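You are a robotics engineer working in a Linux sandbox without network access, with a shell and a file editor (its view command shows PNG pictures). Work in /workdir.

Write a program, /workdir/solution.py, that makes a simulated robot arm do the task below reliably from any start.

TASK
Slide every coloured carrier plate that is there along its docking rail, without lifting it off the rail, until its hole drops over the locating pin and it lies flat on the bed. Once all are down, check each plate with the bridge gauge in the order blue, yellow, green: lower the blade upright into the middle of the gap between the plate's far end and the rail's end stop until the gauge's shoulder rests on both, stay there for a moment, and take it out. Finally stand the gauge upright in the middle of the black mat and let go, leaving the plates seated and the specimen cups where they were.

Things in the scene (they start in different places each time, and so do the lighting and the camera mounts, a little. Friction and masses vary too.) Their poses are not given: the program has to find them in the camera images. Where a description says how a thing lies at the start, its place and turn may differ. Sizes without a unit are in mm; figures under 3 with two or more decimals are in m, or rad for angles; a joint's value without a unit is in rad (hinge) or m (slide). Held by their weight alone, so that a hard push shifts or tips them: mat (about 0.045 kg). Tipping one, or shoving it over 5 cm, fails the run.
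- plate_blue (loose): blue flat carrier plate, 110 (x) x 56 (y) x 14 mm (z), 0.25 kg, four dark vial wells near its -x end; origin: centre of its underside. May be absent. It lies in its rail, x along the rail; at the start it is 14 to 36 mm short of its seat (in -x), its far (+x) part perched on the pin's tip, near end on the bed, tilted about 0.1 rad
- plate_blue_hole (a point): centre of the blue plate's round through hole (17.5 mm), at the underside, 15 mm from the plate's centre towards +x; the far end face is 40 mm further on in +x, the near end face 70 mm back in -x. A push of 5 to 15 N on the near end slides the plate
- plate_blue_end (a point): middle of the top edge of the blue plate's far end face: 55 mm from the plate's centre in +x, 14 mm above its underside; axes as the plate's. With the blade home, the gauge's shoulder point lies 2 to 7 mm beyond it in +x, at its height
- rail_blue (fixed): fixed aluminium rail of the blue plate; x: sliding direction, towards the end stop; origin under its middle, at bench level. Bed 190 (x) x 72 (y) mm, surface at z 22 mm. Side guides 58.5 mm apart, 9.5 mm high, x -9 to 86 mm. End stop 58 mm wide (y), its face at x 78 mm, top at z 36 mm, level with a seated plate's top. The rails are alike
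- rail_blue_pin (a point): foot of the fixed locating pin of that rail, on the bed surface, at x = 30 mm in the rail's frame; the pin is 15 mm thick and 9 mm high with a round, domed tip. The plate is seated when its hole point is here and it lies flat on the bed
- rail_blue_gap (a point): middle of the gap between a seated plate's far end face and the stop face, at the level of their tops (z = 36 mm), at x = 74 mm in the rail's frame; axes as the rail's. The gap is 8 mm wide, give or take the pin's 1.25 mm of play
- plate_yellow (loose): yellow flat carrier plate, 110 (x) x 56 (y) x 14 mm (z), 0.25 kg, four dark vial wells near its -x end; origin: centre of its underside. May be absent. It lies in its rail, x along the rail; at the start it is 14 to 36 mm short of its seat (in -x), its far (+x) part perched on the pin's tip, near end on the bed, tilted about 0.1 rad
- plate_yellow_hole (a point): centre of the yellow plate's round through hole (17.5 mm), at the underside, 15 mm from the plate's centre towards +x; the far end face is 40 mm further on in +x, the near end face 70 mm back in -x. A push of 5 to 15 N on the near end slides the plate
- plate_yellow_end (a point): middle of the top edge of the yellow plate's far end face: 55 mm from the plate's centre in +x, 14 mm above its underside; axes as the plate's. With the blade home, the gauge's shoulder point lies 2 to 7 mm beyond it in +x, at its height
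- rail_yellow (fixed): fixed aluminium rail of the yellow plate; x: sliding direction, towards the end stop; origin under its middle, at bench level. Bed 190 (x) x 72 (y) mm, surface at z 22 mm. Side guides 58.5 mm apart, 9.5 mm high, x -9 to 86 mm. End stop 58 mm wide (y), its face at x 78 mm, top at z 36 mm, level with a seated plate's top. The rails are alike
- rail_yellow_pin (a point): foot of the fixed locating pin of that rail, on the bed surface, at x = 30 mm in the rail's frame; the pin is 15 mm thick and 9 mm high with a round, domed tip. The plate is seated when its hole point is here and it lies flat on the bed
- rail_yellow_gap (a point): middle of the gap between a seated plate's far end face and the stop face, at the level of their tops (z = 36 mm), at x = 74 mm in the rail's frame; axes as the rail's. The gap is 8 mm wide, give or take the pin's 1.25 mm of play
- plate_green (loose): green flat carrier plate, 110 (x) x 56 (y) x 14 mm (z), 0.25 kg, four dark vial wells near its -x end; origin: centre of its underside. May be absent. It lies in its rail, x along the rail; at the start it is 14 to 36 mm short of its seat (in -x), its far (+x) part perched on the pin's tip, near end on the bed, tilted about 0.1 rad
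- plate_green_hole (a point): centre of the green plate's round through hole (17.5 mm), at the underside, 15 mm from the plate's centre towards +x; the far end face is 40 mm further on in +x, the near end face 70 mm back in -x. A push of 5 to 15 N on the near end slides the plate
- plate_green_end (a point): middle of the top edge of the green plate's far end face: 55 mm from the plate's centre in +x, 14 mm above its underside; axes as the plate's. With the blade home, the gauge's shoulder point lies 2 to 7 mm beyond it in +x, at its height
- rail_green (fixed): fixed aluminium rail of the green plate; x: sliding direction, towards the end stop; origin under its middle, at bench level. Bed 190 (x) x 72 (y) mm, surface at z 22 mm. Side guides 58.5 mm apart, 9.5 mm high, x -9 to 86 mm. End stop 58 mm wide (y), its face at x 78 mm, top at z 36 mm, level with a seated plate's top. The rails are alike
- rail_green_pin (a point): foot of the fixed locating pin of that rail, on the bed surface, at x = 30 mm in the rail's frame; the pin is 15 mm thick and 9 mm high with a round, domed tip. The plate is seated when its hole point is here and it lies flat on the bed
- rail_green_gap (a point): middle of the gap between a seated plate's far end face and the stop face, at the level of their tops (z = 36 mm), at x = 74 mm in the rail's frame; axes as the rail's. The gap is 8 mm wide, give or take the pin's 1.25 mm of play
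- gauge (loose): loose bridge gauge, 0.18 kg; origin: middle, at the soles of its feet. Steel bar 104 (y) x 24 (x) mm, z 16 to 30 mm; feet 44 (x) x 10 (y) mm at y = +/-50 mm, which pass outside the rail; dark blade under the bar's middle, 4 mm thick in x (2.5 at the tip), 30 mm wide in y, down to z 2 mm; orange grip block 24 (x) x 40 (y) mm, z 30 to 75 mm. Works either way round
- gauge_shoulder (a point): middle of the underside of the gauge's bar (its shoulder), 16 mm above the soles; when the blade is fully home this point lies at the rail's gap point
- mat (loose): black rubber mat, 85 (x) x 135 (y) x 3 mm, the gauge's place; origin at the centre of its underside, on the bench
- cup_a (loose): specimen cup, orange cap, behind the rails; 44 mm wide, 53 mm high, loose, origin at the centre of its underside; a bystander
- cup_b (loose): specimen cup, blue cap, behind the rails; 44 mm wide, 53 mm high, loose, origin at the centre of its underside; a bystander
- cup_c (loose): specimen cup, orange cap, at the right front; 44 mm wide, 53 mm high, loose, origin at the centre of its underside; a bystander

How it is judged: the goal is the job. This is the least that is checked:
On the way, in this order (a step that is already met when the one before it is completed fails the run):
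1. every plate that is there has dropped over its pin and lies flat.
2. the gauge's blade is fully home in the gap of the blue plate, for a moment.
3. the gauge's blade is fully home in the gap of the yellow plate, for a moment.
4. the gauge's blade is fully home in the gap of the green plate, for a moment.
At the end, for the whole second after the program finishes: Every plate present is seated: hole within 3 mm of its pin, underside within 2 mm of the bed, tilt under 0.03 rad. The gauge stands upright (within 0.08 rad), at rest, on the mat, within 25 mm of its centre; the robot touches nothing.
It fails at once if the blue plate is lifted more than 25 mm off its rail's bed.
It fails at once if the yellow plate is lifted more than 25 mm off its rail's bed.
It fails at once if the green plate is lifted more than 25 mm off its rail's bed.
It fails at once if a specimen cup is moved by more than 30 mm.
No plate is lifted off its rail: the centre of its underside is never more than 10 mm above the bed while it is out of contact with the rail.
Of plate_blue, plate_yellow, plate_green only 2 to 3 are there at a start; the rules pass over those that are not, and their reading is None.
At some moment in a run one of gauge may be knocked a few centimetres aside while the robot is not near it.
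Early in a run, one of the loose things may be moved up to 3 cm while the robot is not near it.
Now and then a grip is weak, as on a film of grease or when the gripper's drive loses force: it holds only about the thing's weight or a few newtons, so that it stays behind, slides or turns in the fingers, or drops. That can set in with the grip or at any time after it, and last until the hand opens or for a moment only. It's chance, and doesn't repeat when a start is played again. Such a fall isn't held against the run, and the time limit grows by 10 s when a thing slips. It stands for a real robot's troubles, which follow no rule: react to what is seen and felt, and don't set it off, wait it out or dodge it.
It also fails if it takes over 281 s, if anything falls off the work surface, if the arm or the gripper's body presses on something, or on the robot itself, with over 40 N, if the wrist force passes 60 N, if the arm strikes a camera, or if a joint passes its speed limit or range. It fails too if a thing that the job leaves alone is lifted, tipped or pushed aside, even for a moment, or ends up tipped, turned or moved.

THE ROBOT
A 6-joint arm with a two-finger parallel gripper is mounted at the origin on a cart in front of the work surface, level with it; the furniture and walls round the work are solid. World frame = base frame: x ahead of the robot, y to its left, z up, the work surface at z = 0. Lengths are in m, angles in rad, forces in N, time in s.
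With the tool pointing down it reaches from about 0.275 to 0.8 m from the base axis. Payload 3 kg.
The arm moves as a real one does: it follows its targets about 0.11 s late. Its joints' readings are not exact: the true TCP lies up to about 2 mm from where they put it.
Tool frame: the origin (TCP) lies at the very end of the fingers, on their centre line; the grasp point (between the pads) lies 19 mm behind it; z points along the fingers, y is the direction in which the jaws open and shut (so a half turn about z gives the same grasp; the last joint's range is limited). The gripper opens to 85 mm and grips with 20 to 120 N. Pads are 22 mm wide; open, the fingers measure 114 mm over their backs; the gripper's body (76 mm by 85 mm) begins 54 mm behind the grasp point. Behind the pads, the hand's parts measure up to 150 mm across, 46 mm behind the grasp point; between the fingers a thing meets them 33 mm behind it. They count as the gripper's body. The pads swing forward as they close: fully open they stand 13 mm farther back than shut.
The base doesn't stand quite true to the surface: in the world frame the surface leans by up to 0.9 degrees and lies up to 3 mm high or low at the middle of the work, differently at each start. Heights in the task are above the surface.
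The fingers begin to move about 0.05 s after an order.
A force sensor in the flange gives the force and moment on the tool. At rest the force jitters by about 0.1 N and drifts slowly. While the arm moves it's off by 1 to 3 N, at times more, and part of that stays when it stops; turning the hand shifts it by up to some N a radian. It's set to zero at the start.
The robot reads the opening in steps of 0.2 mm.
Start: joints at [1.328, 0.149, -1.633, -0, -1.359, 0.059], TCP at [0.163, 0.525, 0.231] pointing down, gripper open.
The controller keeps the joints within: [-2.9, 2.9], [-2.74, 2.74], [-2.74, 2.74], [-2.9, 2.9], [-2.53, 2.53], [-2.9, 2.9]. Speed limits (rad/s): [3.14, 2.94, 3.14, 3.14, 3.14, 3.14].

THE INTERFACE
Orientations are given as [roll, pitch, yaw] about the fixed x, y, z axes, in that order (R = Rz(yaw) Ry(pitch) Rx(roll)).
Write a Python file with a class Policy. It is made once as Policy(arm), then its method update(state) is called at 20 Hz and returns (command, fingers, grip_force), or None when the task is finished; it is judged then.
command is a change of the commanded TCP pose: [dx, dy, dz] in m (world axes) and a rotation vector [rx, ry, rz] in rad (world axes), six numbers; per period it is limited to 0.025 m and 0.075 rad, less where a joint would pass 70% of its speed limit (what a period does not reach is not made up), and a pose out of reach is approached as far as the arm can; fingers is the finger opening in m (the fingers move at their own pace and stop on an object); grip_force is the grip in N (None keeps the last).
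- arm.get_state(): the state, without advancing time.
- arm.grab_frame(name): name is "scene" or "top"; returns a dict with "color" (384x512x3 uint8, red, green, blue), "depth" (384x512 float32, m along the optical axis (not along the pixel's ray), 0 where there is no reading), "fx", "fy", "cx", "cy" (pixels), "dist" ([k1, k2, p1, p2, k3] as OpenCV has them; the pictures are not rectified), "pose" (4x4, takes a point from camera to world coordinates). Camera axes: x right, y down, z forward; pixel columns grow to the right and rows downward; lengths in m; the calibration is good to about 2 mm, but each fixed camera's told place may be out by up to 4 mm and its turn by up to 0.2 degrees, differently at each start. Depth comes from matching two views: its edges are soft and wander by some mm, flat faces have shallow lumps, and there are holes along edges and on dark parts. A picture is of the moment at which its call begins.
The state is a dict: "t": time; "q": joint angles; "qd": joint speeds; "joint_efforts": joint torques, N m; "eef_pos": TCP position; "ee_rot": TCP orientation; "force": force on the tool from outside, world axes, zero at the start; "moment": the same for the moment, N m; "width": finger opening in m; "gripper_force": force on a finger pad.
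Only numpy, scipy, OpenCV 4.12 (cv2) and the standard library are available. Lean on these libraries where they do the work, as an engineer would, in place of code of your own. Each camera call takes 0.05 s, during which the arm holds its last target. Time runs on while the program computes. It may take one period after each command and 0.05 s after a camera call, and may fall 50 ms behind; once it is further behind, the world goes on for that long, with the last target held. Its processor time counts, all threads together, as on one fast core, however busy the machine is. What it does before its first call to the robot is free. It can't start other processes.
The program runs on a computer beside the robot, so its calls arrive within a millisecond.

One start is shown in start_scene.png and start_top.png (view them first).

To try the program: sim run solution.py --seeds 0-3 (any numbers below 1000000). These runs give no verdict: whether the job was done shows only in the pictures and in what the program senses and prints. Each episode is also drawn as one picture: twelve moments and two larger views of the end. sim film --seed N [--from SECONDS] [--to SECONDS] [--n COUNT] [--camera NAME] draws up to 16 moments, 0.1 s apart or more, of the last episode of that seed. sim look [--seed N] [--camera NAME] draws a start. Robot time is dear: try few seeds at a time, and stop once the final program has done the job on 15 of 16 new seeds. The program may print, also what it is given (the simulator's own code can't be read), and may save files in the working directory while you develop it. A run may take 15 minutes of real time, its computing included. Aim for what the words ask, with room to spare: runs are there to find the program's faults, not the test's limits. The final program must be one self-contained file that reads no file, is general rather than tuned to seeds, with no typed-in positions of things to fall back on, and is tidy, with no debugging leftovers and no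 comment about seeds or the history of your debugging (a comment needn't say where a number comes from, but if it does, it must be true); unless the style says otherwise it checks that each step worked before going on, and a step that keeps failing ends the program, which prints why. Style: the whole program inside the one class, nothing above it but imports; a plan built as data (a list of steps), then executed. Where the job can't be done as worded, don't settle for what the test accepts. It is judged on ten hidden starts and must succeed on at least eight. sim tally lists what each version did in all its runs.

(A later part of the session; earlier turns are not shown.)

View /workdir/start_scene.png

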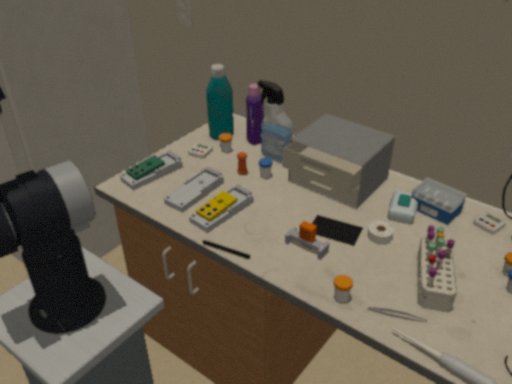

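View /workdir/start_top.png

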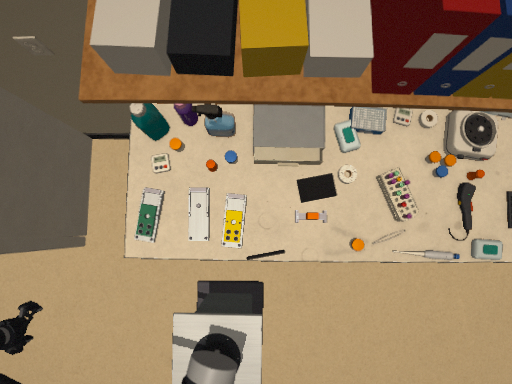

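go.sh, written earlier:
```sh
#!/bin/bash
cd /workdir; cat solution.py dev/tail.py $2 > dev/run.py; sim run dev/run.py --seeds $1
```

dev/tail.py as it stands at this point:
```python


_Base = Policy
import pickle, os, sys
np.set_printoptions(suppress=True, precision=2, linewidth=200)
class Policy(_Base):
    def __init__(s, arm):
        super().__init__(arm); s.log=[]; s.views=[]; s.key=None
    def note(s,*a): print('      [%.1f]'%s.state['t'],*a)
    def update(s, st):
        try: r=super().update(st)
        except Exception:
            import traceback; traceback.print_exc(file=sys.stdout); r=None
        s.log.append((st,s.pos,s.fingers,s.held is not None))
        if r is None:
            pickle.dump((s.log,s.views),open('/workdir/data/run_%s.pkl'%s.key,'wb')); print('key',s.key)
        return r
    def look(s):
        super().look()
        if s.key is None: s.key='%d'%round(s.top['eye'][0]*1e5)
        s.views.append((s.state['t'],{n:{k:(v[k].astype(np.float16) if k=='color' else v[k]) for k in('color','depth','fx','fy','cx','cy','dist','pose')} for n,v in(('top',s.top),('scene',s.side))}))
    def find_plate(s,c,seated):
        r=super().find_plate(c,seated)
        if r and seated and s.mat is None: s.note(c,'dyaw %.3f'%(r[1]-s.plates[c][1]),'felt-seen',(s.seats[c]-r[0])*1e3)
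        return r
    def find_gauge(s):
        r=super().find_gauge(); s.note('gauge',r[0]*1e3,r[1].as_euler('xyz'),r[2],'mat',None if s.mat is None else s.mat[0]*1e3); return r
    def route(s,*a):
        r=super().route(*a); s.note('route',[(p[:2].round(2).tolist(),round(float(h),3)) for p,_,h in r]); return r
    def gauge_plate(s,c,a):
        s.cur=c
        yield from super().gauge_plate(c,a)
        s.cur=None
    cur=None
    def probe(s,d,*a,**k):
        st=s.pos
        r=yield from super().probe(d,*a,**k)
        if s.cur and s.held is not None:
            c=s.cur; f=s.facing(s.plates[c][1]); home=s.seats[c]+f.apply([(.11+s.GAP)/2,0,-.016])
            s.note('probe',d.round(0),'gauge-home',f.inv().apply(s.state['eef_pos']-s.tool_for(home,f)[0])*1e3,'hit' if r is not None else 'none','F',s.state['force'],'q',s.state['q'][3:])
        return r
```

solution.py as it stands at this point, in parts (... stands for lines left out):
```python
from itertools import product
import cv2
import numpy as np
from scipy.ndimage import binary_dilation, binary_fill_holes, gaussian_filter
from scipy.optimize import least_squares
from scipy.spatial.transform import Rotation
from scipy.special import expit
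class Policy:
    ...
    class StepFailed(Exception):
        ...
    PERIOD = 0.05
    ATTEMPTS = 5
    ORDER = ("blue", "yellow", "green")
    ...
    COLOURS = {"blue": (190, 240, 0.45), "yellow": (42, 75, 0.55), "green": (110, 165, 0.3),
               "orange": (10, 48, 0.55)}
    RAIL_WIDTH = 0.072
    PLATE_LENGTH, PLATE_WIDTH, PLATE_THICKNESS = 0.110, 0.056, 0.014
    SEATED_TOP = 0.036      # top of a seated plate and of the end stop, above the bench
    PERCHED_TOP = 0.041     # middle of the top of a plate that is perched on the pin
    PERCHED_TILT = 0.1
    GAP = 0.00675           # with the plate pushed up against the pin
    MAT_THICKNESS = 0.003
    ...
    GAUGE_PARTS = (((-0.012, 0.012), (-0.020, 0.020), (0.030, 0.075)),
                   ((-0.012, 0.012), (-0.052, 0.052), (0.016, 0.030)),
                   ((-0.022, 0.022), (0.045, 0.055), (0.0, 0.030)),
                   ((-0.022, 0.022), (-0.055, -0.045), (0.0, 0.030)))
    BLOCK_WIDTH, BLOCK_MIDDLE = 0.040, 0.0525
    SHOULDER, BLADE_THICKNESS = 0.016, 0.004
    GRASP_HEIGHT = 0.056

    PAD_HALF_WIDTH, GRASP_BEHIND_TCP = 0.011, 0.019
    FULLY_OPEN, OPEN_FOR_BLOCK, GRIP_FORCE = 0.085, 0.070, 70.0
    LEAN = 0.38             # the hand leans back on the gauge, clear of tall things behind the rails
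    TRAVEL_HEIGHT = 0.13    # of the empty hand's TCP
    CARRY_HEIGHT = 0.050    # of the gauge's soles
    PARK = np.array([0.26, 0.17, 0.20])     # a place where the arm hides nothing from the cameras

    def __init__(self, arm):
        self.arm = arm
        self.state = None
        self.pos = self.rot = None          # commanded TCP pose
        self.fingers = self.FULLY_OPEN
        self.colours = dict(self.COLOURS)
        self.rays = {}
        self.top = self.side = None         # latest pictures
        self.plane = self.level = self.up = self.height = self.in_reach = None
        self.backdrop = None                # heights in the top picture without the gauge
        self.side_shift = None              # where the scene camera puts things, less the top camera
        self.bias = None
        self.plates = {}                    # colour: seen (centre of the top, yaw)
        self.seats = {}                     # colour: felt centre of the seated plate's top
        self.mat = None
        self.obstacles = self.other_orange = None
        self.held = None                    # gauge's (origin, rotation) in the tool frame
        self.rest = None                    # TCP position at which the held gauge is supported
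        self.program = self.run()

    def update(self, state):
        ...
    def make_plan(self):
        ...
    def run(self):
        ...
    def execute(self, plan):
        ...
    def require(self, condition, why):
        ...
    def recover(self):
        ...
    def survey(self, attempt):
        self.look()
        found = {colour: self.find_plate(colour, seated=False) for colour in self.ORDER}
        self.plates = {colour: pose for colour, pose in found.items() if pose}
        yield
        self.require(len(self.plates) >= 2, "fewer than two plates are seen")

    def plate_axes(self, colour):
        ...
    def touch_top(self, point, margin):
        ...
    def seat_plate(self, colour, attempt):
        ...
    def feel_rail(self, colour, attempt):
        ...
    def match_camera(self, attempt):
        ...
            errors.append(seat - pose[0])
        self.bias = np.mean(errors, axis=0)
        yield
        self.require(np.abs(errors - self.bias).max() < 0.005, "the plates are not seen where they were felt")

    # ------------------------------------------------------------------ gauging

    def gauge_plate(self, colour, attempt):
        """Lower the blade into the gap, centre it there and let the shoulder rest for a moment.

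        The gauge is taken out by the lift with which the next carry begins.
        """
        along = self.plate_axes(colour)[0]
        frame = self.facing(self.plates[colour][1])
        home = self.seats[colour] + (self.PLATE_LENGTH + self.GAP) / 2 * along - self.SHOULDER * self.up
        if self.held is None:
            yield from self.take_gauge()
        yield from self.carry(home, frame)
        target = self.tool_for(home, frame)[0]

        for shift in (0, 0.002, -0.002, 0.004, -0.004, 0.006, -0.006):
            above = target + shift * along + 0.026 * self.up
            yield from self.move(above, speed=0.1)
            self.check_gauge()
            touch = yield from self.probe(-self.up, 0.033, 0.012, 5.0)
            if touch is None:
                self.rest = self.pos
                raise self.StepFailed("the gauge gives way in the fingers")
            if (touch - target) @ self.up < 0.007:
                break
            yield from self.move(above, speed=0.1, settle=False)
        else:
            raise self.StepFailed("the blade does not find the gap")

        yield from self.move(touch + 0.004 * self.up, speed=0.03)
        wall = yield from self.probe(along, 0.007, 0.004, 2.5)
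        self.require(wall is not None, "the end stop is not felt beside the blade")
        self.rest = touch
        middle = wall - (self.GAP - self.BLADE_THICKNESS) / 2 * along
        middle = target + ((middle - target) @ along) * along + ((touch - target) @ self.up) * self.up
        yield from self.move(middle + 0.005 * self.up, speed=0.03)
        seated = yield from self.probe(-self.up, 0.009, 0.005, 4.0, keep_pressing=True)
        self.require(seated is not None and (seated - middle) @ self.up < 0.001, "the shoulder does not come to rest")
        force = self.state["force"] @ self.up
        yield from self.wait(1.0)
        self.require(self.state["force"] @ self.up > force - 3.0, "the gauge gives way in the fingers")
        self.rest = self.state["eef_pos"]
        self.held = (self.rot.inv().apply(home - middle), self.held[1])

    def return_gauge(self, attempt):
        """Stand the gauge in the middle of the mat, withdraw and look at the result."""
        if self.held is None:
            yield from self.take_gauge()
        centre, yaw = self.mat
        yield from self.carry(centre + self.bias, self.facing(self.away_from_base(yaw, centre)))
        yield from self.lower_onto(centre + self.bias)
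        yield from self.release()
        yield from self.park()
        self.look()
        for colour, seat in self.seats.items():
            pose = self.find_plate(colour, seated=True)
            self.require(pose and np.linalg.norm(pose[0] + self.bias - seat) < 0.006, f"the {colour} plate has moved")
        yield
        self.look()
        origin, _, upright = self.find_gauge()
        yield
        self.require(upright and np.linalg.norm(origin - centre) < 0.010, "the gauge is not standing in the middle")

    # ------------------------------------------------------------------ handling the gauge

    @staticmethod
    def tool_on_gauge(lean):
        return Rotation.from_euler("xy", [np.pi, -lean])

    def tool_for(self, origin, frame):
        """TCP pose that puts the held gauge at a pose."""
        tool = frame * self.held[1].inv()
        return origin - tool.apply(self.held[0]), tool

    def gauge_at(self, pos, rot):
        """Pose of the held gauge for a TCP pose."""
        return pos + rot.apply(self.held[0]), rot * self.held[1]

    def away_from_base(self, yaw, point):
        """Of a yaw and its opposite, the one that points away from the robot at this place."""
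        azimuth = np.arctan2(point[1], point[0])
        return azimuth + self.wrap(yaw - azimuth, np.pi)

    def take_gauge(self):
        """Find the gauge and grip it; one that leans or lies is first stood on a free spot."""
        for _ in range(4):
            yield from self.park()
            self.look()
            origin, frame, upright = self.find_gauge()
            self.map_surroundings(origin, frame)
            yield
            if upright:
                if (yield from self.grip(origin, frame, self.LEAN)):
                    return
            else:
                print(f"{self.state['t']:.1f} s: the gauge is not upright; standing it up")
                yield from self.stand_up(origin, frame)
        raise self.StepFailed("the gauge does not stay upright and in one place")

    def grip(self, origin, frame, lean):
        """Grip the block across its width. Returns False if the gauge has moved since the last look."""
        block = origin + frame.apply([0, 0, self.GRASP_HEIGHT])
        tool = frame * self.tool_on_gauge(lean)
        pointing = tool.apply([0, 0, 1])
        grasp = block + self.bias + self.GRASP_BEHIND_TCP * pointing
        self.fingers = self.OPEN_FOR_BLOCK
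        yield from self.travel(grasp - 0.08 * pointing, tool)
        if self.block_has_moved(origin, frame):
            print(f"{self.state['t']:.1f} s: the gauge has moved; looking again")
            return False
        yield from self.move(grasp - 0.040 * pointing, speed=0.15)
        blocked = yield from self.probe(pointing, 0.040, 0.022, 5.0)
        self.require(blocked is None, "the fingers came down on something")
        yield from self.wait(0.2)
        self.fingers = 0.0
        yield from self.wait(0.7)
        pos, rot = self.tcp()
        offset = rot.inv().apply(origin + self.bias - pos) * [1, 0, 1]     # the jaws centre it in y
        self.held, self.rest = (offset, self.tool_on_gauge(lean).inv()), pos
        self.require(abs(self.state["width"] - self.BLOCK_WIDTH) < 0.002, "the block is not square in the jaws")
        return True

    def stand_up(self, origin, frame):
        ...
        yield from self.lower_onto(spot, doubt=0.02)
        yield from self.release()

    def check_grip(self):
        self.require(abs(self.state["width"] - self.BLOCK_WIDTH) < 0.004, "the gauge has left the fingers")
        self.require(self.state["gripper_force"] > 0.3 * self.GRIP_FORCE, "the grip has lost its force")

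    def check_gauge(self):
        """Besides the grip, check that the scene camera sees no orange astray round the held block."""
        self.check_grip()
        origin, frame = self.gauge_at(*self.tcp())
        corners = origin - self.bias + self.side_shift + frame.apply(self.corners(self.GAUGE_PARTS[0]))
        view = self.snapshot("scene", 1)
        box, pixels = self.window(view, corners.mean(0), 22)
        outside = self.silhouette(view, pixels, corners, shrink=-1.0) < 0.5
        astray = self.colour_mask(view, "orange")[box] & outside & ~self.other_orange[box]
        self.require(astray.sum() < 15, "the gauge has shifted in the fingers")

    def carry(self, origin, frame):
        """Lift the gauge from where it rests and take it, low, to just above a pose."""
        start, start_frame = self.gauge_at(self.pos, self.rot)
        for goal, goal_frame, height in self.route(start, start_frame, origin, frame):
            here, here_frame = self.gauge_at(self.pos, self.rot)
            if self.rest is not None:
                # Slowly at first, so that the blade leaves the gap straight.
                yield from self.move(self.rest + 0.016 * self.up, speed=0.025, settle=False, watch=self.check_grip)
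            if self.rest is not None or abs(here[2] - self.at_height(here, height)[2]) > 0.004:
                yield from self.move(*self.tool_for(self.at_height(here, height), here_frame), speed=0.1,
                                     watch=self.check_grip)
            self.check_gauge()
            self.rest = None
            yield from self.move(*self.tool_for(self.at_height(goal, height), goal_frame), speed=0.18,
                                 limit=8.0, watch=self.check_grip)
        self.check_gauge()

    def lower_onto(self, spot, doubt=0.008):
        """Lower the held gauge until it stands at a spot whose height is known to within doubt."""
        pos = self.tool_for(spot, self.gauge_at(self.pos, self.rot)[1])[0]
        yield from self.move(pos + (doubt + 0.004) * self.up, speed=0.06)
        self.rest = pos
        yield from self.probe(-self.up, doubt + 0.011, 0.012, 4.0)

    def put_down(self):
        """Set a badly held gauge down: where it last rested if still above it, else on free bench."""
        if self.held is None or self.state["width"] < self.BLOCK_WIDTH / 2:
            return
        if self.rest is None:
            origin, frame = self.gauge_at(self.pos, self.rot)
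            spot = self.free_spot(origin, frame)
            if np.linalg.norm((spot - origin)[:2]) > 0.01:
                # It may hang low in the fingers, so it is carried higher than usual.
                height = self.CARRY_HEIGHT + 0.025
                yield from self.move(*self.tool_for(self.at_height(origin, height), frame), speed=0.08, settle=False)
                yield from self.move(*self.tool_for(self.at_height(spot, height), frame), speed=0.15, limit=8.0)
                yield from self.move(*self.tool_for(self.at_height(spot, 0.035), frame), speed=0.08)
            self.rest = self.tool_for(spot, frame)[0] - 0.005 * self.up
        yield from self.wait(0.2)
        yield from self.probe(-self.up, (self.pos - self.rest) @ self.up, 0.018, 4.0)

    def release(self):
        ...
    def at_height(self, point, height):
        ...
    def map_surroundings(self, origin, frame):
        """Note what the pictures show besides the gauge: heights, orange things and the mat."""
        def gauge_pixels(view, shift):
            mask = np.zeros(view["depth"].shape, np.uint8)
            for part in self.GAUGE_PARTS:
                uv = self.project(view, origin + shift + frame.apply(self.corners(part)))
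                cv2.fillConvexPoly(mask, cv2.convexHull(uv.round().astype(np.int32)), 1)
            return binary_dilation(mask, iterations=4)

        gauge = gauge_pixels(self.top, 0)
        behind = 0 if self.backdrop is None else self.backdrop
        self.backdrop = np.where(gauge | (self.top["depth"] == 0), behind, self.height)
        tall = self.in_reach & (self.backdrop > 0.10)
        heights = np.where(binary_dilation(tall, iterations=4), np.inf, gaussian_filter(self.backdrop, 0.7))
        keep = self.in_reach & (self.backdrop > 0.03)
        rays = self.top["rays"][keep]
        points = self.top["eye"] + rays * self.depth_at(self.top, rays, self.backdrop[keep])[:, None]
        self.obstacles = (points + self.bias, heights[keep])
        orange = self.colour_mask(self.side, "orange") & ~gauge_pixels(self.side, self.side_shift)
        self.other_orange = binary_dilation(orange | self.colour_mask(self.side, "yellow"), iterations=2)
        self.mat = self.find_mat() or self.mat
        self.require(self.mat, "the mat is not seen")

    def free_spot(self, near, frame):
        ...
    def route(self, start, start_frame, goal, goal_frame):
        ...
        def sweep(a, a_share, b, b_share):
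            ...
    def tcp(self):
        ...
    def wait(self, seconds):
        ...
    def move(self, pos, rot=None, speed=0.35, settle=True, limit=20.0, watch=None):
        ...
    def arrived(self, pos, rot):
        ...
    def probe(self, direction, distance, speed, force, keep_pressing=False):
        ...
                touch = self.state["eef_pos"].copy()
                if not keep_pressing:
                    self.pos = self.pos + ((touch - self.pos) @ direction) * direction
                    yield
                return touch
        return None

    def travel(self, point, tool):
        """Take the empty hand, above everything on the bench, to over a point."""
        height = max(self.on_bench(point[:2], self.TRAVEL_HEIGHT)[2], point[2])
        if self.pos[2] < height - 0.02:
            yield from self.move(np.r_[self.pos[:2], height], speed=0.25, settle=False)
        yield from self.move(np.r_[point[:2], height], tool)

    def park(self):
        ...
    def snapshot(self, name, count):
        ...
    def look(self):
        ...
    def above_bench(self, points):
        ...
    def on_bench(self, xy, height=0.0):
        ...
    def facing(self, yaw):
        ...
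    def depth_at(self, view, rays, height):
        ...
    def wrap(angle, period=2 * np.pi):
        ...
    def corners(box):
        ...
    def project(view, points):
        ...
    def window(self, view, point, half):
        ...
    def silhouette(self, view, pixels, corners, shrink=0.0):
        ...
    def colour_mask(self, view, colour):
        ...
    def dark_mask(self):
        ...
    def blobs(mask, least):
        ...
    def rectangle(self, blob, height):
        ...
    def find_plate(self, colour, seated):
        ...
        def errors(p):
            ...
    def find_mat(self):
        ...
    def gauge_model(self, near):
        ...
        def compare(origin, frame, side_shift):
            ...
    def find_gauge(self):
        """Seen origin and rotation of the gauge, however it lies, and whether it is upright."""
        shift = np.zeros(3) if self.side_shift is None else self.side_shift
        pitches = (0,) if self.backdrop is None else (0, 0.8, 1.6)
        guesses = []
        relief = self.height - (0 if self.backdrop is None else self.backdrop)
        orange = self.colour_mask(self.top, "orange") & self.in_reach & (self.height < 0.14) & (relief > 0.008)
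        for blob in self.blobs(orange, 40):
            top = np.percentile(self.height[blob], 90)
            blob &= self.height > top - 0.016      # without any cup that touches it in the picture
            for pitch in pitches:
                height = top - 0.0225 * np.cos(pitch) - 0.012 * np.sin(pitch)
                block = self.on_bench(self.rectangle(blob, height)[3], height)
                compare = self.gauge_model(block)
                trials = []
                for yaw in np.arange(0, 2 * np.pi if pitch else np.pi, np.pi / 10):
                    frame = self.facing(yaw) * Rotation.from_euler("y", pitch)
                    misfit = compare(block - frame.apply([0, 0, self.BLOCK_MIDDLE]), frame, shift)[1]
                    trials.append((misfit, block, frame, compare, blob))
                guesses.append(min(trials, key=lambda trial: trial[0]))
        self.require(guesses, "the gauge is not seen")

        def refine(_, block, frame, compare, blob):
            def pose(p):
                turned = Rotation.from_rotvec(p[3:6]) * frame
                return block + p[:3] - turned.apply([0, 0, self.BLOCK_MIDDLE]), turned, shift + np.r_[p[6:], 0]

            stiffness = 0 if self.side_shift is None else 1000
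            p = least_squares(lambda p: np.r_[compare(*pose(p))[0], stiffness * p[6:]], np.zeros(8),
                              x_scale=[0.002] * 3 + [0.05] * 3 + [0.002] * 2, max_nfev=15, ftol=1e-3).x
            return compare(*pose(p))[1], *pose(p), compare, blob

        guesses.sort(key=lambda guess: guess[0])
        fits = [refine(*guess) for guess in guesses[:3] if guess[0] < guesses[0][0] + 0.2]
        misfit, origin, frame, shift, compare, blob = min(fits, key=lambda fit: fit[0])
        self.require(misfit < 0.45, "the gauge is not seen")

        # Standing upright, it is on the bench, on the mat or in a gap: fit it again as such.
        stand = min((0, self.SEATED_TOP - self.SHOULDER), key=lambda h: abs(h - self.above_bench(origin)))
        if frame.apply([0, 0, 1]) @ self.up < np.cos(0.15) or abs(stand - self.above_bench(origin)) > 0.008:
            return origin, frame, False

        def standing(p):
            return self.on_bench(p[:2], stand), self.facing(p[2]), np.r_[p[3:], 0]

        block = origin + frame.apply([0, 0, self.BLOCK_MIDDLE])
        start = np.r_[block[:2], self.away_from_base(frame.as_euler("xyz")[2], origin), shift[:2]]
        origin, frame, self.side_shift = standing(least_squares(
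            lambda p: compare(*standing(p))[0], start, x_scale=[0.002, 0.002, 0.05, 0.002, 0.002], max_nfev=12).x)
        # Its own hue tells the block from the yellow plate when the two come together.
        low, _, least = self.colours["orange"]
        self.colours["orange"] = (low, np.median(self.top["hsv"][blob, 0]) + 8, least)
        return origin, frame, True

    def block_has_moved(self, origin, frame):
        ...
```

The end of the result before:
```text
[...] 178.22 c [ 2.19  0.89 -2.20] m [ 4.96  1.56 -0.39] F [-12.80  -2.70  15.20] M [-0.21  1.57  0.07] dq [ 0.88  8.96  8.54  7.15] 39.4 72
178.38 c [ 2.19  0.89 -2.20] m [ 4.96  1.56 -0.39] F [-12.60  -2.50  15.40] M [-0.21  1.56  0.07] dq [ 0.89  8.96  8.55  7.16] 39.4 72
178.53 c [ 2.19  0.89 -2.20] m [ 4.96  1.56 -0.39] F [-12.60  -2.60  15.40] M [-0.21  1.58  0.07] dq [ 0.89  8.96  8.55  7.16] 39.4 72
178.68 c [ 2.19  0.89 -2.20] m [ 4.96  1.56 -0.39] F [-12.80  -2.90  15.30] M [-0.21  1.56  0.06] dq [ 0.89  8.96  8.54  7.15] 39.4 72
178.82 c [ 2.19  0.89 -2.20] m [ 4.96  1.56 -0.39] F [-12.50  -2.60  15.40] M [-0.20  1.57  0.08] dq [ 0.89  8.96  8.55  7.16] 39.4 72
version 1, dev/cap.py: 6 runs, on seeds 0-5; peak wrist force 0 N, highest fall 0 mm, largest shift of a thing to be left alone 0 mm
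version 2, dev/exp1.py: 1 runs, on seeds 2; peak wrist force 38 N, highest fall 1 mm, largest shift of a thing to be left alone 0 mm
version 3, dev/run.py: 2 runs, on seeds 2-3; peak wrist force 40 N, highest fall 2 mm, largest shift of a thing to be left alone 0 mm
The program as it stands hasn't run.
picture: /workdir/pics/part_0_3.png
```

```bash
cd /workdir; python3 - <<'E'
import pickle,numpy as np
for k in('46793','46642'):
    L,_=pickle.load(open(f'data/run_{k}.pkl','rb'));last=None;o=[]
    for st,p,w,h in L:
        g=st['gripper_force']
        if st['t']>45 and (last is None or abs(g-last)>2.5): o.append('%.1f:%.0f/%.1f'%(st['t'],g,st['width']*1e3));last=g
    print(' '.join(o));print()
E
```

View /workdir/pics/part_0_3.png

```text
45.0:0/0.0 49.8:4/0.0 50.1:0/0.0 52.2:10/0.0 52.5:1/-0.0 55.4:10/-0.0 55.7:5/-0.0 55.7:0/0.0 60.8:5/72.0 60.8:0/77.6 72.6:71/39.2 81.5:68/39.2 86.2:0/45.2 95.6:71/39.2 95.8:29/39.6 95.9:7/40.0 96.4:4/40.0 96.5:0/45.8 106.0:72/39.2 106.2:35/39.6 106.3:29/39.6 113.3:27/39.6 119.6:30/39.6 119.8:0/45.6 129.4:70/39.2 148.5:73/39.2 163.1:70/39.2 174.7:0/45.2

45.0:0/85.0 53.1:66/39.4 54.0:69/39.2 65.2:0/45.2 76.0:71/39.2 100.0:0/45.2 109.5:70/39.4 119.5:0/45.2 128.9:70/39.4 138.8:0/45.2 148.3:70/39.4 158.6:0/45.4 168.9:70/39.2 186.6:0/45.2 196.0:70/39.2 206.4:0/45.2
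```

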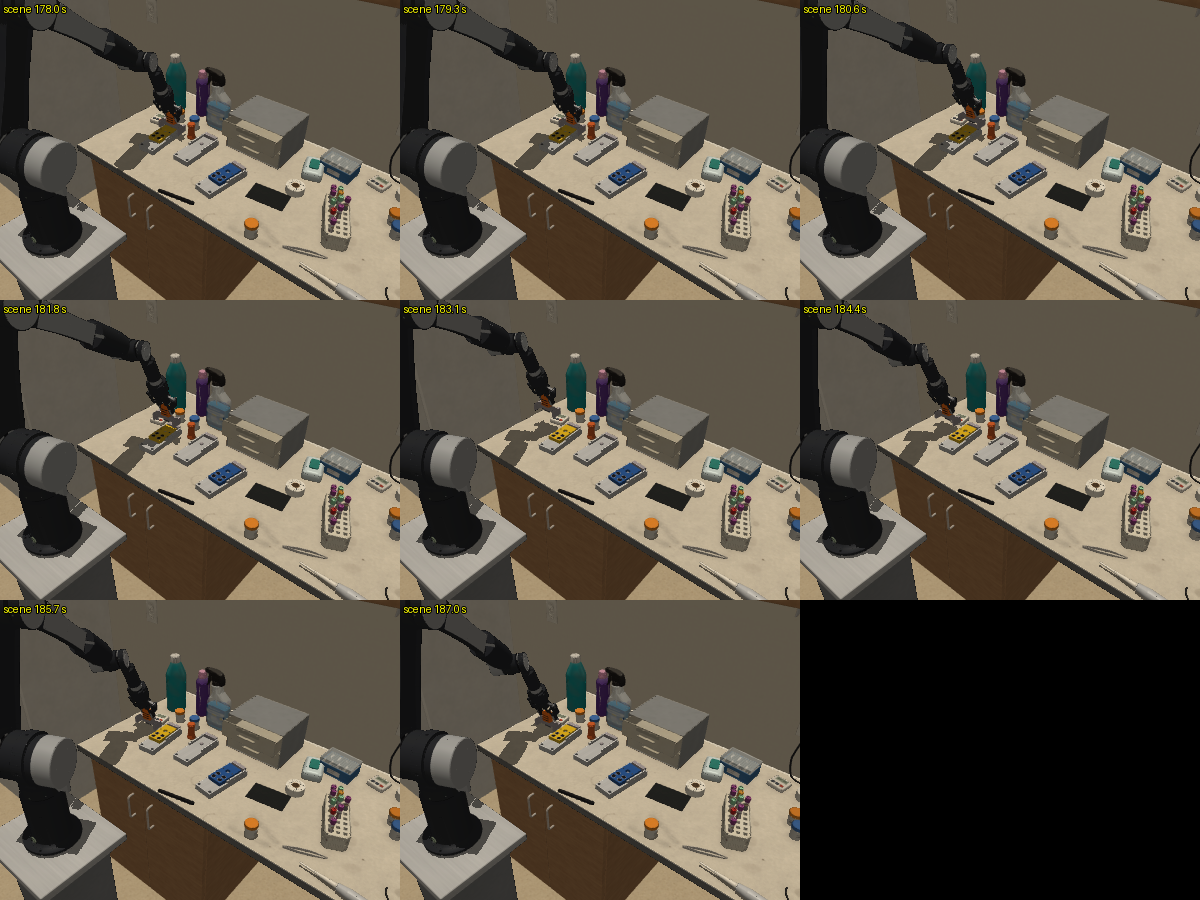

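```bash
cd /workdir; python3 - <<'E'
s=open('solution.py').read()
def rep(a,b):
    global s
    assert s.count(a)==1,(s.count(a),a)
    s=s.replace(a,b)
def block(a,b,new):
    global s
    i=s.index(a);j=s.index(b,i);s=s[:i]+new+s[j:]
block('    def gauge_plate','    # ------------------------------------------------------------------ handling','''    def gauge_plate(self, colour, attempt):
        """Lower the blade into the middle of the gap and let the shoulder rest there for a moment.

        The gauge is taken out by the lift with which the next carry begins.
        """
        along = self.plate_axes(colour)[0]
        frame = self.facing(self.plates[colour][1])
        home = self.seats[colour] + (self.PLATE_LENGTH + self.GAP) / 2 * along - self.SHOULDER * self.up
        if self.held is None:
            yield from self.take_gauge()
        yield from self.carry(home, frame)
        first_choice = yield from self.insert(home, frame)
        if not (first_choice and self.blade_known):
            yield from self.locate_blade(home, frame)
            self.require((yield from self.insert(home, frame)), "the blade misses the middle of the gap")
        yield from self.wait(1.0)
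        self.check_grip()

    def insert(self, home, frame):
        """Lower the gauge until its shoulder bears; True if the first place tried was the gap.

        Each descent starts well above the gap, so that the arm's joints are past their
        friction and running true when the blade enters.
        """
        along, target = frame.apply([1, 0, 0]), self.tool_for(home, frame)[0]
        for shift in (0, 0.002, -0.002, 0.004, -0.004, 0.006, -0.006):
            if self.rest is not None:
                yield from self.lift_off()
            yield from self.move(target + shift * along + 0.040 * self.up, speed=0.1)
            self.check_gauge()
            self.rest = None
            touch = yield from self.probe(-self.up, 0.046, 0.015, 2.8)
            self.check_grip()
            self.require(touch is not None, "the gauge meets nothing at the gap")
            short = (touch - target) @ self.up
            if short < 0.009:
                break
            self.require(short < 0.019, "the gauge touches down too early")
            yield from self.move(self.pos + 0.010 * self.up, speed=0.08, settle=False)
        else:
            raise self.StepFailed("the blade does not find the gap")

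        self.rest = touch
        self.require(short < (0.003 if self.blade_known else 0.006), "the gauge stops short of home")
        yield from self.move(self.pos - 0.0012 * self.up, speed=0.01)
        sunk = (touch - self.state["eef_pos"]) @ self.up
        self.require(sunk < 0.001 and (self.state["force"] - self.unloaded) @ self.up > 3.0,
                     "the gauge gives way in the fingers")
        return shift == 0

    def locate_blade(self, home, frame):
        """From home, feel for the end stop with the blade: that tells just how the gauge is held."""
        along, touch = frame.apply([1, 0, 0]), self.rest
        yield from self.move(touch + 0.005 * self.up, speed=0.03)
        wall = yield from self.probe(along, 0.008, 0.005, 4.0)
        self.require(wall is not None and (wall - touch) @ along < 0.005, "the gauge turns in the fingers")
        target, tool = self.tool_for(home, frame)
        clearance = (self.GAP - self.BLADE_THICKNESS) / 2
        error = ((wall - target) @ along - clearance) * along + ((touch - target) @ self.up) * self.up
        self.held = (self.held[0] - tool.inv().apply(error), self.held[1])
        self.rest, self.blade_known = target + error, True

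    def return_gauge(self, attempt):
        """Stand the gauge in the middle of the mat, withdraw and look at the result."""
        if self.held is None:
            yield from self.take_gauge()
        centre, yaw = self.mat
        yield from self.carry(centre + self.bias, self.facing(self.away_from_base(yaw, centre)))
        yield from self.lower_onto(centre + self.bias)
        yield from self.release()
        yield from self.park()
        yield from self.review_plates()
        self.look()
        origin, frame, upright = self.find_gauge()
        self.map_surroundings(origin, frame)
        yield
        self.require(upright and np.linalg.norm(origin - self.mat[0]) < 0.010,
                     "the gauge is not standing in the middle of the mat")

    def review_plates(self):
        """See that the plates are still on their seats, and seat again any that is not."""
        self.look()
        seen = {colour: self.find_plate(colour, seated=True) for colour in self.seats}
        yield
        for colour, pose in seen.items():
            if not pose or np.linalg.norm(pose[0] + self.bias - self.seats[colour]) > 0.006:
                print(f"{self.state['t']:.1f} s: the {colour} plate has moved")
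                yield from self.park()
                yield from self.seat_plate(colour, attempt=1)
        yield from self.park()

''')
block('    def probe','    def travel','''    def probe(self, direction, distance, speed, force):
        """Creep in a direction until a force resists; returns the TCP position there, or None."""
        start, readings = self.pos, [self.state["force"]]
        for i in range(1, int(distance / (speed * self.PERIOD)) + 5):
            self.pos = start + min(i * speed * self.PERIOD, distance) * direction
            self.unloaded = np.median(readings[:10], axis=0)
            yield
            readings.append(self.state["force"])
            if (self.unloaded - self.state["force"]) @ direction > force:
                # Take back the lead that the target has over the arm.
                touch = self.state["eef_pos"].copy()
                self.pos = self.pos + ((touch - self.pos) @ direction) * direction
                yield
                return touch
        return None

''')
block('    def check_gauge','    def lower_onto','''    def check_gauge(self):
        """Check the grip, and that the scene camera sees no orange below where the block should be."""
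        self.check_grip()
        if self.shifts_seen >= 2:
            return      # something orange behind the gauge may be to blame: leave it to touch
        origin, frame = self.gauge_at(*self.tcp())
        block = origin - self.bias + self.side_shift + frame.apply(self.corners(self.GAUGE_PARTS[0]))
        view = self.snapshot("scene", 1)
        box, pixels = self.window(view, block.mean(0), 26)
        near = self.silhouette(view, pixels, np.r_[block, block - 0.035 * self.up], shrink=-2.0) > 0.5
        inside = self.silhouette(view, pixels, block, shrink=-1.0) > 0.5
        astray = self.colour_mask(view, "orange")[box] & near & ~inside & ~self.other_orange[box]
        if astray.sum() >= 15:
            self.shifts_seen += 1
            raise self.StepFailed("the gauge has shifted in the fingers")

    def lift_off(self):
        """Raise the gauge from where it rests, slowly, so that the blade leaves a gap straight."""
        yield from self.move(self.rest + 0.016 * self.up, speed=0.03, settle=False, watch=self.check_grip)

    def carry(self, origin, frame):
        """Lift the gauge from where it rests and take it, low, to just above a pose."""
        here, here_frame = self.gauge_at(self.pos, self.rot)
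        legs = self.route(here, here_frame, origin, frame)
        yield
        yield from self.lift_off()
        for goal, goal_frame, height in legs:
            raised = self.tool_for(self.at_height(here, height), here_frame)
            if np.linalg.norm(raised[0] - self.pos) > 0.003:
                yield from self.move(*raised, speed=0.1, watch=self.check_grip)
            self.check_gauge()
            if np.linalg.norm((goal - here)[:2]) > 0.008:
                self.rest = None
            yield from self.move(*self.tool_for(self.at_height(goal, height), goal_frame), speed=0.18,
                                 limit=8.0, watch=self.check_grip)
            here, here_frame = goal, goal_frame
        self.check_gauge()
        self.rest = None

''')
rep('CARRY_HEIGHT = 0.050 ','CARRY_HEIGHT = 0.060 ')
rep('height = self.CARRY_HEIGHT + 0.025','height = self.CARRY_HEIGHT + 0.02')
rep('> 0.3 * self.GRIP_FORCE','> 0.6 * self.GRIP_FORCE')
rep('''self.held, self.rest = (offset, self.tool_on_gauge(lean).inv()), pos
''','''self.held, self.rest, self.blade_known = (offset, self.tool_on_gauge(lean).inv()), pos, False
''')
rep('''        self.program = self.run()''','''        self.blade_known = False            # whether self.held has been checked by touch
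        self.shifts_seen = 0
        self.unloaded = None                # force reading before the latest touch
        self.program = self.run()''')
rep('''        self.pos = self.rot = None          # commanded TCP pose
''','''        self.pos = self.rot = None          # commanded TCP pose
        self.sent = None                    # the same, one period ago
''')
rep('''        self.plates = {colour: pose for colour, pose in found.items() if pose}
''','''        self.plates = {colour: pose for colour, pose in found.items() if pose}
        self.mat = self.find_mat()
''')
rep('''        orange = self.colour_mask(self.side, "orange") & ~gauge_pixels(self.side, self.side_shift)
        self.other_orange = binary_dilation(orange | self.colour_mask(self.side, "yellow"), iterations=2)
''','''        orange = self.colour_mask(self.side, "orange") & ~gauge_pixels(self.side, self.side_shift, 2)
        self.other_orange |= binary_dilation(orange | self.colour_mask(self.side, "yellow"), iterations=2)
''')
rep('def gauge_pixels(view, shift):','def gauge_pixels(view, shift, margin):')
rep('binary_dilation(mask, iterations=4)','binary_dilation(mask, iterations=margin)')
rep('gauge_pixels(self.top, 0)','gauge_pixels(self.top, 0, 4)')
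rep('''        self.obstacles = self.other_orange = None
''','''        self.obstacles = None               # (points, heights) of what stands on the bench
        self.other_orange = False           # scene pixels that are orange without the gauge
''')
rep('''        pitches = (0,) if self.backdrop is None else (0, 0.8, 1.6)
''','')
rep('for pitch in pitches:','for pitch in (0, 0.8, 1.6):')
rep('''        self.require(misfit < 0.45, "the gauge is not seen")
''','''        self.require(misfit < 0.45, "the gauge is not seen")
        if self.side_shift is None:
            self.side_shift = shift
''')
open('solution.py','w').write(s)
t=open('dev/tail.py').read()
t=t.replace("if r and seated and s.mat is None","if r and seated and s.backdrop is None")
t=t.replace("""        yield from super().gauge_plate(c,a)
        s.cur=None""","""        try: yield from super().gauge_plate(c,a)
        finally: s.rel('end'); s.cur=None
    def rel(s,*a):
        if s.cur and s.held is not None:
            c=s.cur; f=s.facing(s.plates[c][1]); home=s.seats[c]+f.apply([(.11+s.GAP)/2,0,-.016])
            s.note(*a,'rel',f.inv().apply(s.state['eef_pos']-s.tool_for(home,f)[0])*1e3,'F',s.state['force'].round(1),'%.0f'%s.state['gripper_force'])""")
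i=t.index("        if s.cur and s.held is not None:\n            c=s.cur",t.index('def probe'))
t=t[:i]+"        s.rel('probe','x' if d[0]>.5 else 'z','hit' if r is not None else 'none')\n        return r\n"
open('dev/tail.py','w').write(t)
E
dev/go.sh 2-4
```

```text
seed 2: ran (169.52 s, 2.27 s of it while the program computed)
  peaks (forces smoothed over 0.04 s; joint_speed as a share of its limit): {'wrist_N': 32.89, 'joint_speed': 0.33}
  printed:
    0.5 s: find the plates: done
    17.6 s: seat the green plate: done
    23.3 s: feel the green rail's sides: done
    36.5 s: seat the blue plate: done
    42.6 s: feel the blue rail's sides: done
    56.0 s: seat the yellow plate: done
    62.0 s: feel the yellow rail's sides: done
          [65.0] green dyaw 0.040 felt-seen [-2.01 -0.57 -5.45]
          [65.0] blue dyaw 0.003 felt-seen [-1.49 -2.74 -5.73]
          [65.0] yellow dyaw 0.021 felt-seen [-1.27 -3.23 -6.09]
    65.5 s: match the camera to the seated plates: done
          [65.5] gauge [ 453.3  -411.89    1.55] [ 0.01  0.   -0.55] True mat [ 572.19 -391.56    5.38]
          [73.4] route [([0.57, -0.06], 0.06)]
          [81.5] probe z hit rel [ 0.55  0.38 10.28] F [-2.  -0.3  3.6] 51
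          [84.4] probe z hit rel [ 2.67  0.07 12.7 ] F [-1.5 -0.3  4.1] 50
          [88.2] probe z hit rel [-1.58 -0.47 -1.72] F [-1.7 -1.   5.1] 51
          [91.1] probe x none rel [ 5.98 -0.52  4.09] F [-1.7 -1.  -1.5] 49
          [91.1] end rel [ 5.98 -0.52  4.09] F [-1.7 -1.  -1.5] 49
    91.1 s: gauge the blue plate: the gauge turns in the fingers
          [95.4] gauge [578.94 -62.05  25.66] [ 0.01 -0.01  0.02] True mat [ 572.4  -391.66    5.38]
          [101.6] route [([0.57, -0.06], 0.06)]
          [107.3] probe z hit rel [ 1.26 -0.47 -0.11] F [-3.9 -0.5 13.8] 73
          [110.0] probe x hit rel [ 4.16 -0.5  12.44] F [-8.1 -1.  -1.2] 71
          [115.0] probe z hit rel [ 0.29  0.11 -0.01] F [-3.2 -0.8 14. ] 73
          [115.3] end rel [ 0.48  0.09 -0.03] F [-11.8  -0.2  25.5] 74
    115.3 s: gauge the blue plate: the hand ran into something
          [119.5] gauge [579.24 -61.2   25.67] [ 0.01 -0.01  0.03] True mat [ 572.19 -391.56    5.38]
          [125.6] route [([0.57, -0.06], 0.06)]
          [131.1] probe z hit rel [ 0.86 -0.43 -0.05] F [-3.4 -0.8 16. ] 72
          [131.5] end rel [ 1.29 -0.52 -0.06] F [-4.8  0.  21.1] 72
    131.5 s: gauge the blue plate: the hand ran into something
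          [135.7] gauge [578.2  -62.21  25.65] [ 0.01 -0.01  0.04] True mat [ 572.19 -391.56    5.38]
          [141.9] route [([0.57, -0.06], 0.06)]
          [147.4] probe z hit rel [ 0.77 -0.42 -0.16] F [-3.8 -0.1 14.7] 73
          [147.8] end rel [ 1.2  -0.52 -0.17] F [-5.2 -0.2 19.7] 73
    147.8 s: gauge the blue plate: the hand ran into something
          [151.9] gauge [578.5  -62.65  25.65] [ 0.01 -0.01  0.04] True mat [ 572.4  -391.66    5.38]
          [158.1] route [([0.57, -0.06], 0.06)]
          [163.6] probe z hit rel [ 0.1  -0.27 -0.86] F [-2.7 -0.9  4. ] 47
          [164.1] end rel [-0.26 -0.29 -2.62] F [-0.4 -1.2  4.6] 47
    164.1 s: gauge the blue plate: the gauge gives way in the fingers
    Stopped: could not gauge the blue plate in 5 attempts.
    key 46793
seed 3: stopped at 90.52 s: the force at the wrist passed 60 N (90.52 s, 2.13 s of it while the program computed)
  peaks (forces smoothed over 0.04 s; joint_speed as a share of its limit): {'wrist_N': 60.74, 'joint_speed': 0.38}
  printed:
    0.5 s: find the plates: done
    18.4 s: seat the yellow plate: done
    24.0 s: feel the yellow rail's sides: done
    37.2 s: seat the blue plate: done
    43.2 s: feel the blue rail's sides: done
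          [46.1] yellow dyaw 0.017 felt-seen [ 1.15  2.23 -1.58]
          [46.1] blue dyaw -0.002 felt-seen [ 1.87  1.44 -2.32]
    46.6 s: match the camera to the seated plates: done
          [46.6] gauge [ 383.53 -332.6    -3.74] [ 0.02  0.   -1.56] True mat [ 575.01 -407.55    2.04]
          [54.6] route [([0.61, -0.25], 0.06)]
          [62.5] probe z hit rel [ 0.66 -0.29  2.37] F [-1.7 -0.6  9.9] 71
          [66.3] probe x none rel [ 8.99 -2.64 15.95] F [-2.1 -1.3  6.8] 71
          [66.3] end rel [ 8.99 -2.64 15.95] F [-2.1 -1.3  6.8] 71
    66.3 s: gauge the blue plate: the gauge turns in the fingers
          [72.1] gauge [ 604.78 -251.86   47.67] [-1.03  1.55  1.92] False mat [ 574.89 -407.51    2.04]
    72.9 s: the gauge is not upright; standing it up
          [79.2] end rel [-30.44   0.72 -32.8 ] F [-12.4 -16.6   9.6] 70
    79.2 s: gauge the blue plate: the block is not square in the jaws
          [83.8] gauge [ 605.98 -251.91   48.15] [-1.87  1.55  1.06] False mat [ 574.89 -407.51    2.04]
    84.7 s: the gauge is not upright; standing it up
seed 4: ran (192.07 s, 2.52 s of it while the program computed)
  peaks (forces smoothed over 0.04 s; joint_speed as a share of its limit): {'wrist_N': 29.87, 'joint_speed': 0.28}
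  printed:
    0.6 s: find the plates: done
    17.2 s: seat the blue plate: done
    22.7 s: feel the blue rail's sides: done
    35.6 s: seat the yellow plate: done
    41.5 s: feel the yellow rail's sides: done
    54.7 s: seat the green plate: done
    60.7 s: feel the green rail's sides: done
          [63.4] blue dyaw 0.005 felt-seen [ 4.66 -1.31  2.51]
          [63.4] yellow dyaw 0.005 felt-seen [ 4.83 -2.31  2.47]
          [63.4] green dyaw 0.017 felt-seen [ 6.39 -3.64  2.49]
    63.9 s: match the camera to the seated plates: done
          [63.9] gauge [ 411.35 -297.38    2.32] [-0.01  0.   -1.16] True mat [ 577.5  -392.83    3.85]
          [71.1] route [([0.57, 0.17], 0.06)]
          [81.0] probe z hit rel [0.82 0.84 0.37] F [-3.3  3.4 10.7] 72
          [83.7] probe x hit rel [ 2.85  2.2  13.11] F [-5.   3.1 -3.4] 71
          [88.7] probe z hit rel [0.11 0.34 0.  ] F [-1.9  3.  11.6] 72
          [89.0] end rel [ 0.55  0.45 -0.01] F [-9.7  1.8 23. ] 74
    89.0 s: gauge the blue plate: the hand ran into something
          [92.8] gauge [564.49 176.76  19.17] [-0.    0.01  0.02] True mat [ 577.5  -392.83    3.85]
          [98.5] route [([0.57, 0.17], 0.06)]
          [104.0] probe z hit rel [ 0.66  0.64 -0.05] F [-2.2  2.5 13. ] 72
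          [106.5] probe x hit rel [-1.81 -0.6   6.16] F [ 0.6  3.3 -2.3] 71
          [110.6] probe z hit rel [ 0.03  0.5  13.42] F [ 1.7  4.  -3.2] 71
          [114.2] probe z hit rel [ 3.   -0.28  0.02] F [-2.3  2.5 13.1] 73
          [114.7] end rel [ 3.21 -0.17  0.04] F [-2.1  2.   8.8] 73
    114.7 s: gauge the blue plate: the blade misses the middle of the gap
          [118.4] gauge [560.55 176.53  19.21] [-0.    0.01  0.04] True mat [ 577.5  -392.83    3.85]
          [124.2] route [([0.57, 0.17], 0.06)]
          [129.7] probe z hit rel [ 0.63  0.53 -0.12] F [-2.6  2.8 12.5] 72
          [130.1] end rel [ 1.01  0.72 -0.14] F [-4.3  1.1 19.7] 73
    130.1 s: gauge the blue plate: the hand ran into something
          [133.9] gauge [563.31 177.72  19.18] [-0.    0.01  0.05] True mat [ 577.5  -392.83    3.85]
          [139.8] route [([0.57, 0.17], 0.06)]
          [145.3] probe z hit rel [ 0.63  0.46 -0.12] F [-3.  2. 12.] 72
          [145.7] end rel [ 1.02  0.65 -0.14] F [-4.7  0.3 19.5] 73
    145.7 s: gauge the blue plate: the hand ran into something
          [149.5] gauge [563.01 177.    19.18] [-0.    0.01  0.05] True mat [ 577.5  -392.83    3.85]
          [155.3] route [([0.57, 0.17], 0.06)]
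          [160.8] probe z hit rel [ 0.61  0.42 -0.12] F [-2.2  3.2 12. ] 72
          [163.8] probe x hit rel [ 3.23  1.86 10.71] F [-5.8  3.1 10.6] 72
          [168.8] probe z hit rel [0.53 0.87 0.02] F [-9.1  1.4 18. ] 73
          [170.3] end rel [0.54 0.86 0.02] F [-9.2  1.9 17.3] 73
    170.3 s: gauge the blue plate: done
          [170.3] route [([0.59, 0.06], 0.06)]
          [176.6] probe z hit rel [0.56 0.22 0.07] F [-12.7   1.   26. ] 74
          [178.1] end rel [0.56 0.22 0.08] F [-12.7   1.1  26. ] 74
    178.1 s: gauge the yellow plate: done
          [178.1] route [([0.57, 0.06], 0.06), ([0.57, -0.12], 0.06), ([0.66, -0.12], 0.06)]
          [184.7] probe z hit rel [-0.94 -0.07 30.84] F [-12.    3.4   1.2] 72
          [184.7] end rel [-0.94 -0.07 30.84] F [-12.    3.4   1.2] 72
    184.7 s: gauge the green plate: the gauge touches down too early
    185.6 s: while recovering: the hand ran into something
    189.5 s: gauge the green plate: the gauge is not seen
    189.5 s: gauge the green plate: the gauge is not seen
    189.5 s: gauge the green plate: the gauge is not seen
    189.5 s: gauge the green plate: the gauge is not seen
    Stopped: could not gauge the green plate in 5 attempts.
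    key 50092
seed 2 drawn, picture: /workdir/pics/film_12_2.png
seed 3 drawn, picture: /workdir/pics/film_12_3.png
seed 4 drawn, picture: /workdir/pics/film_12_4.png
3 run
```

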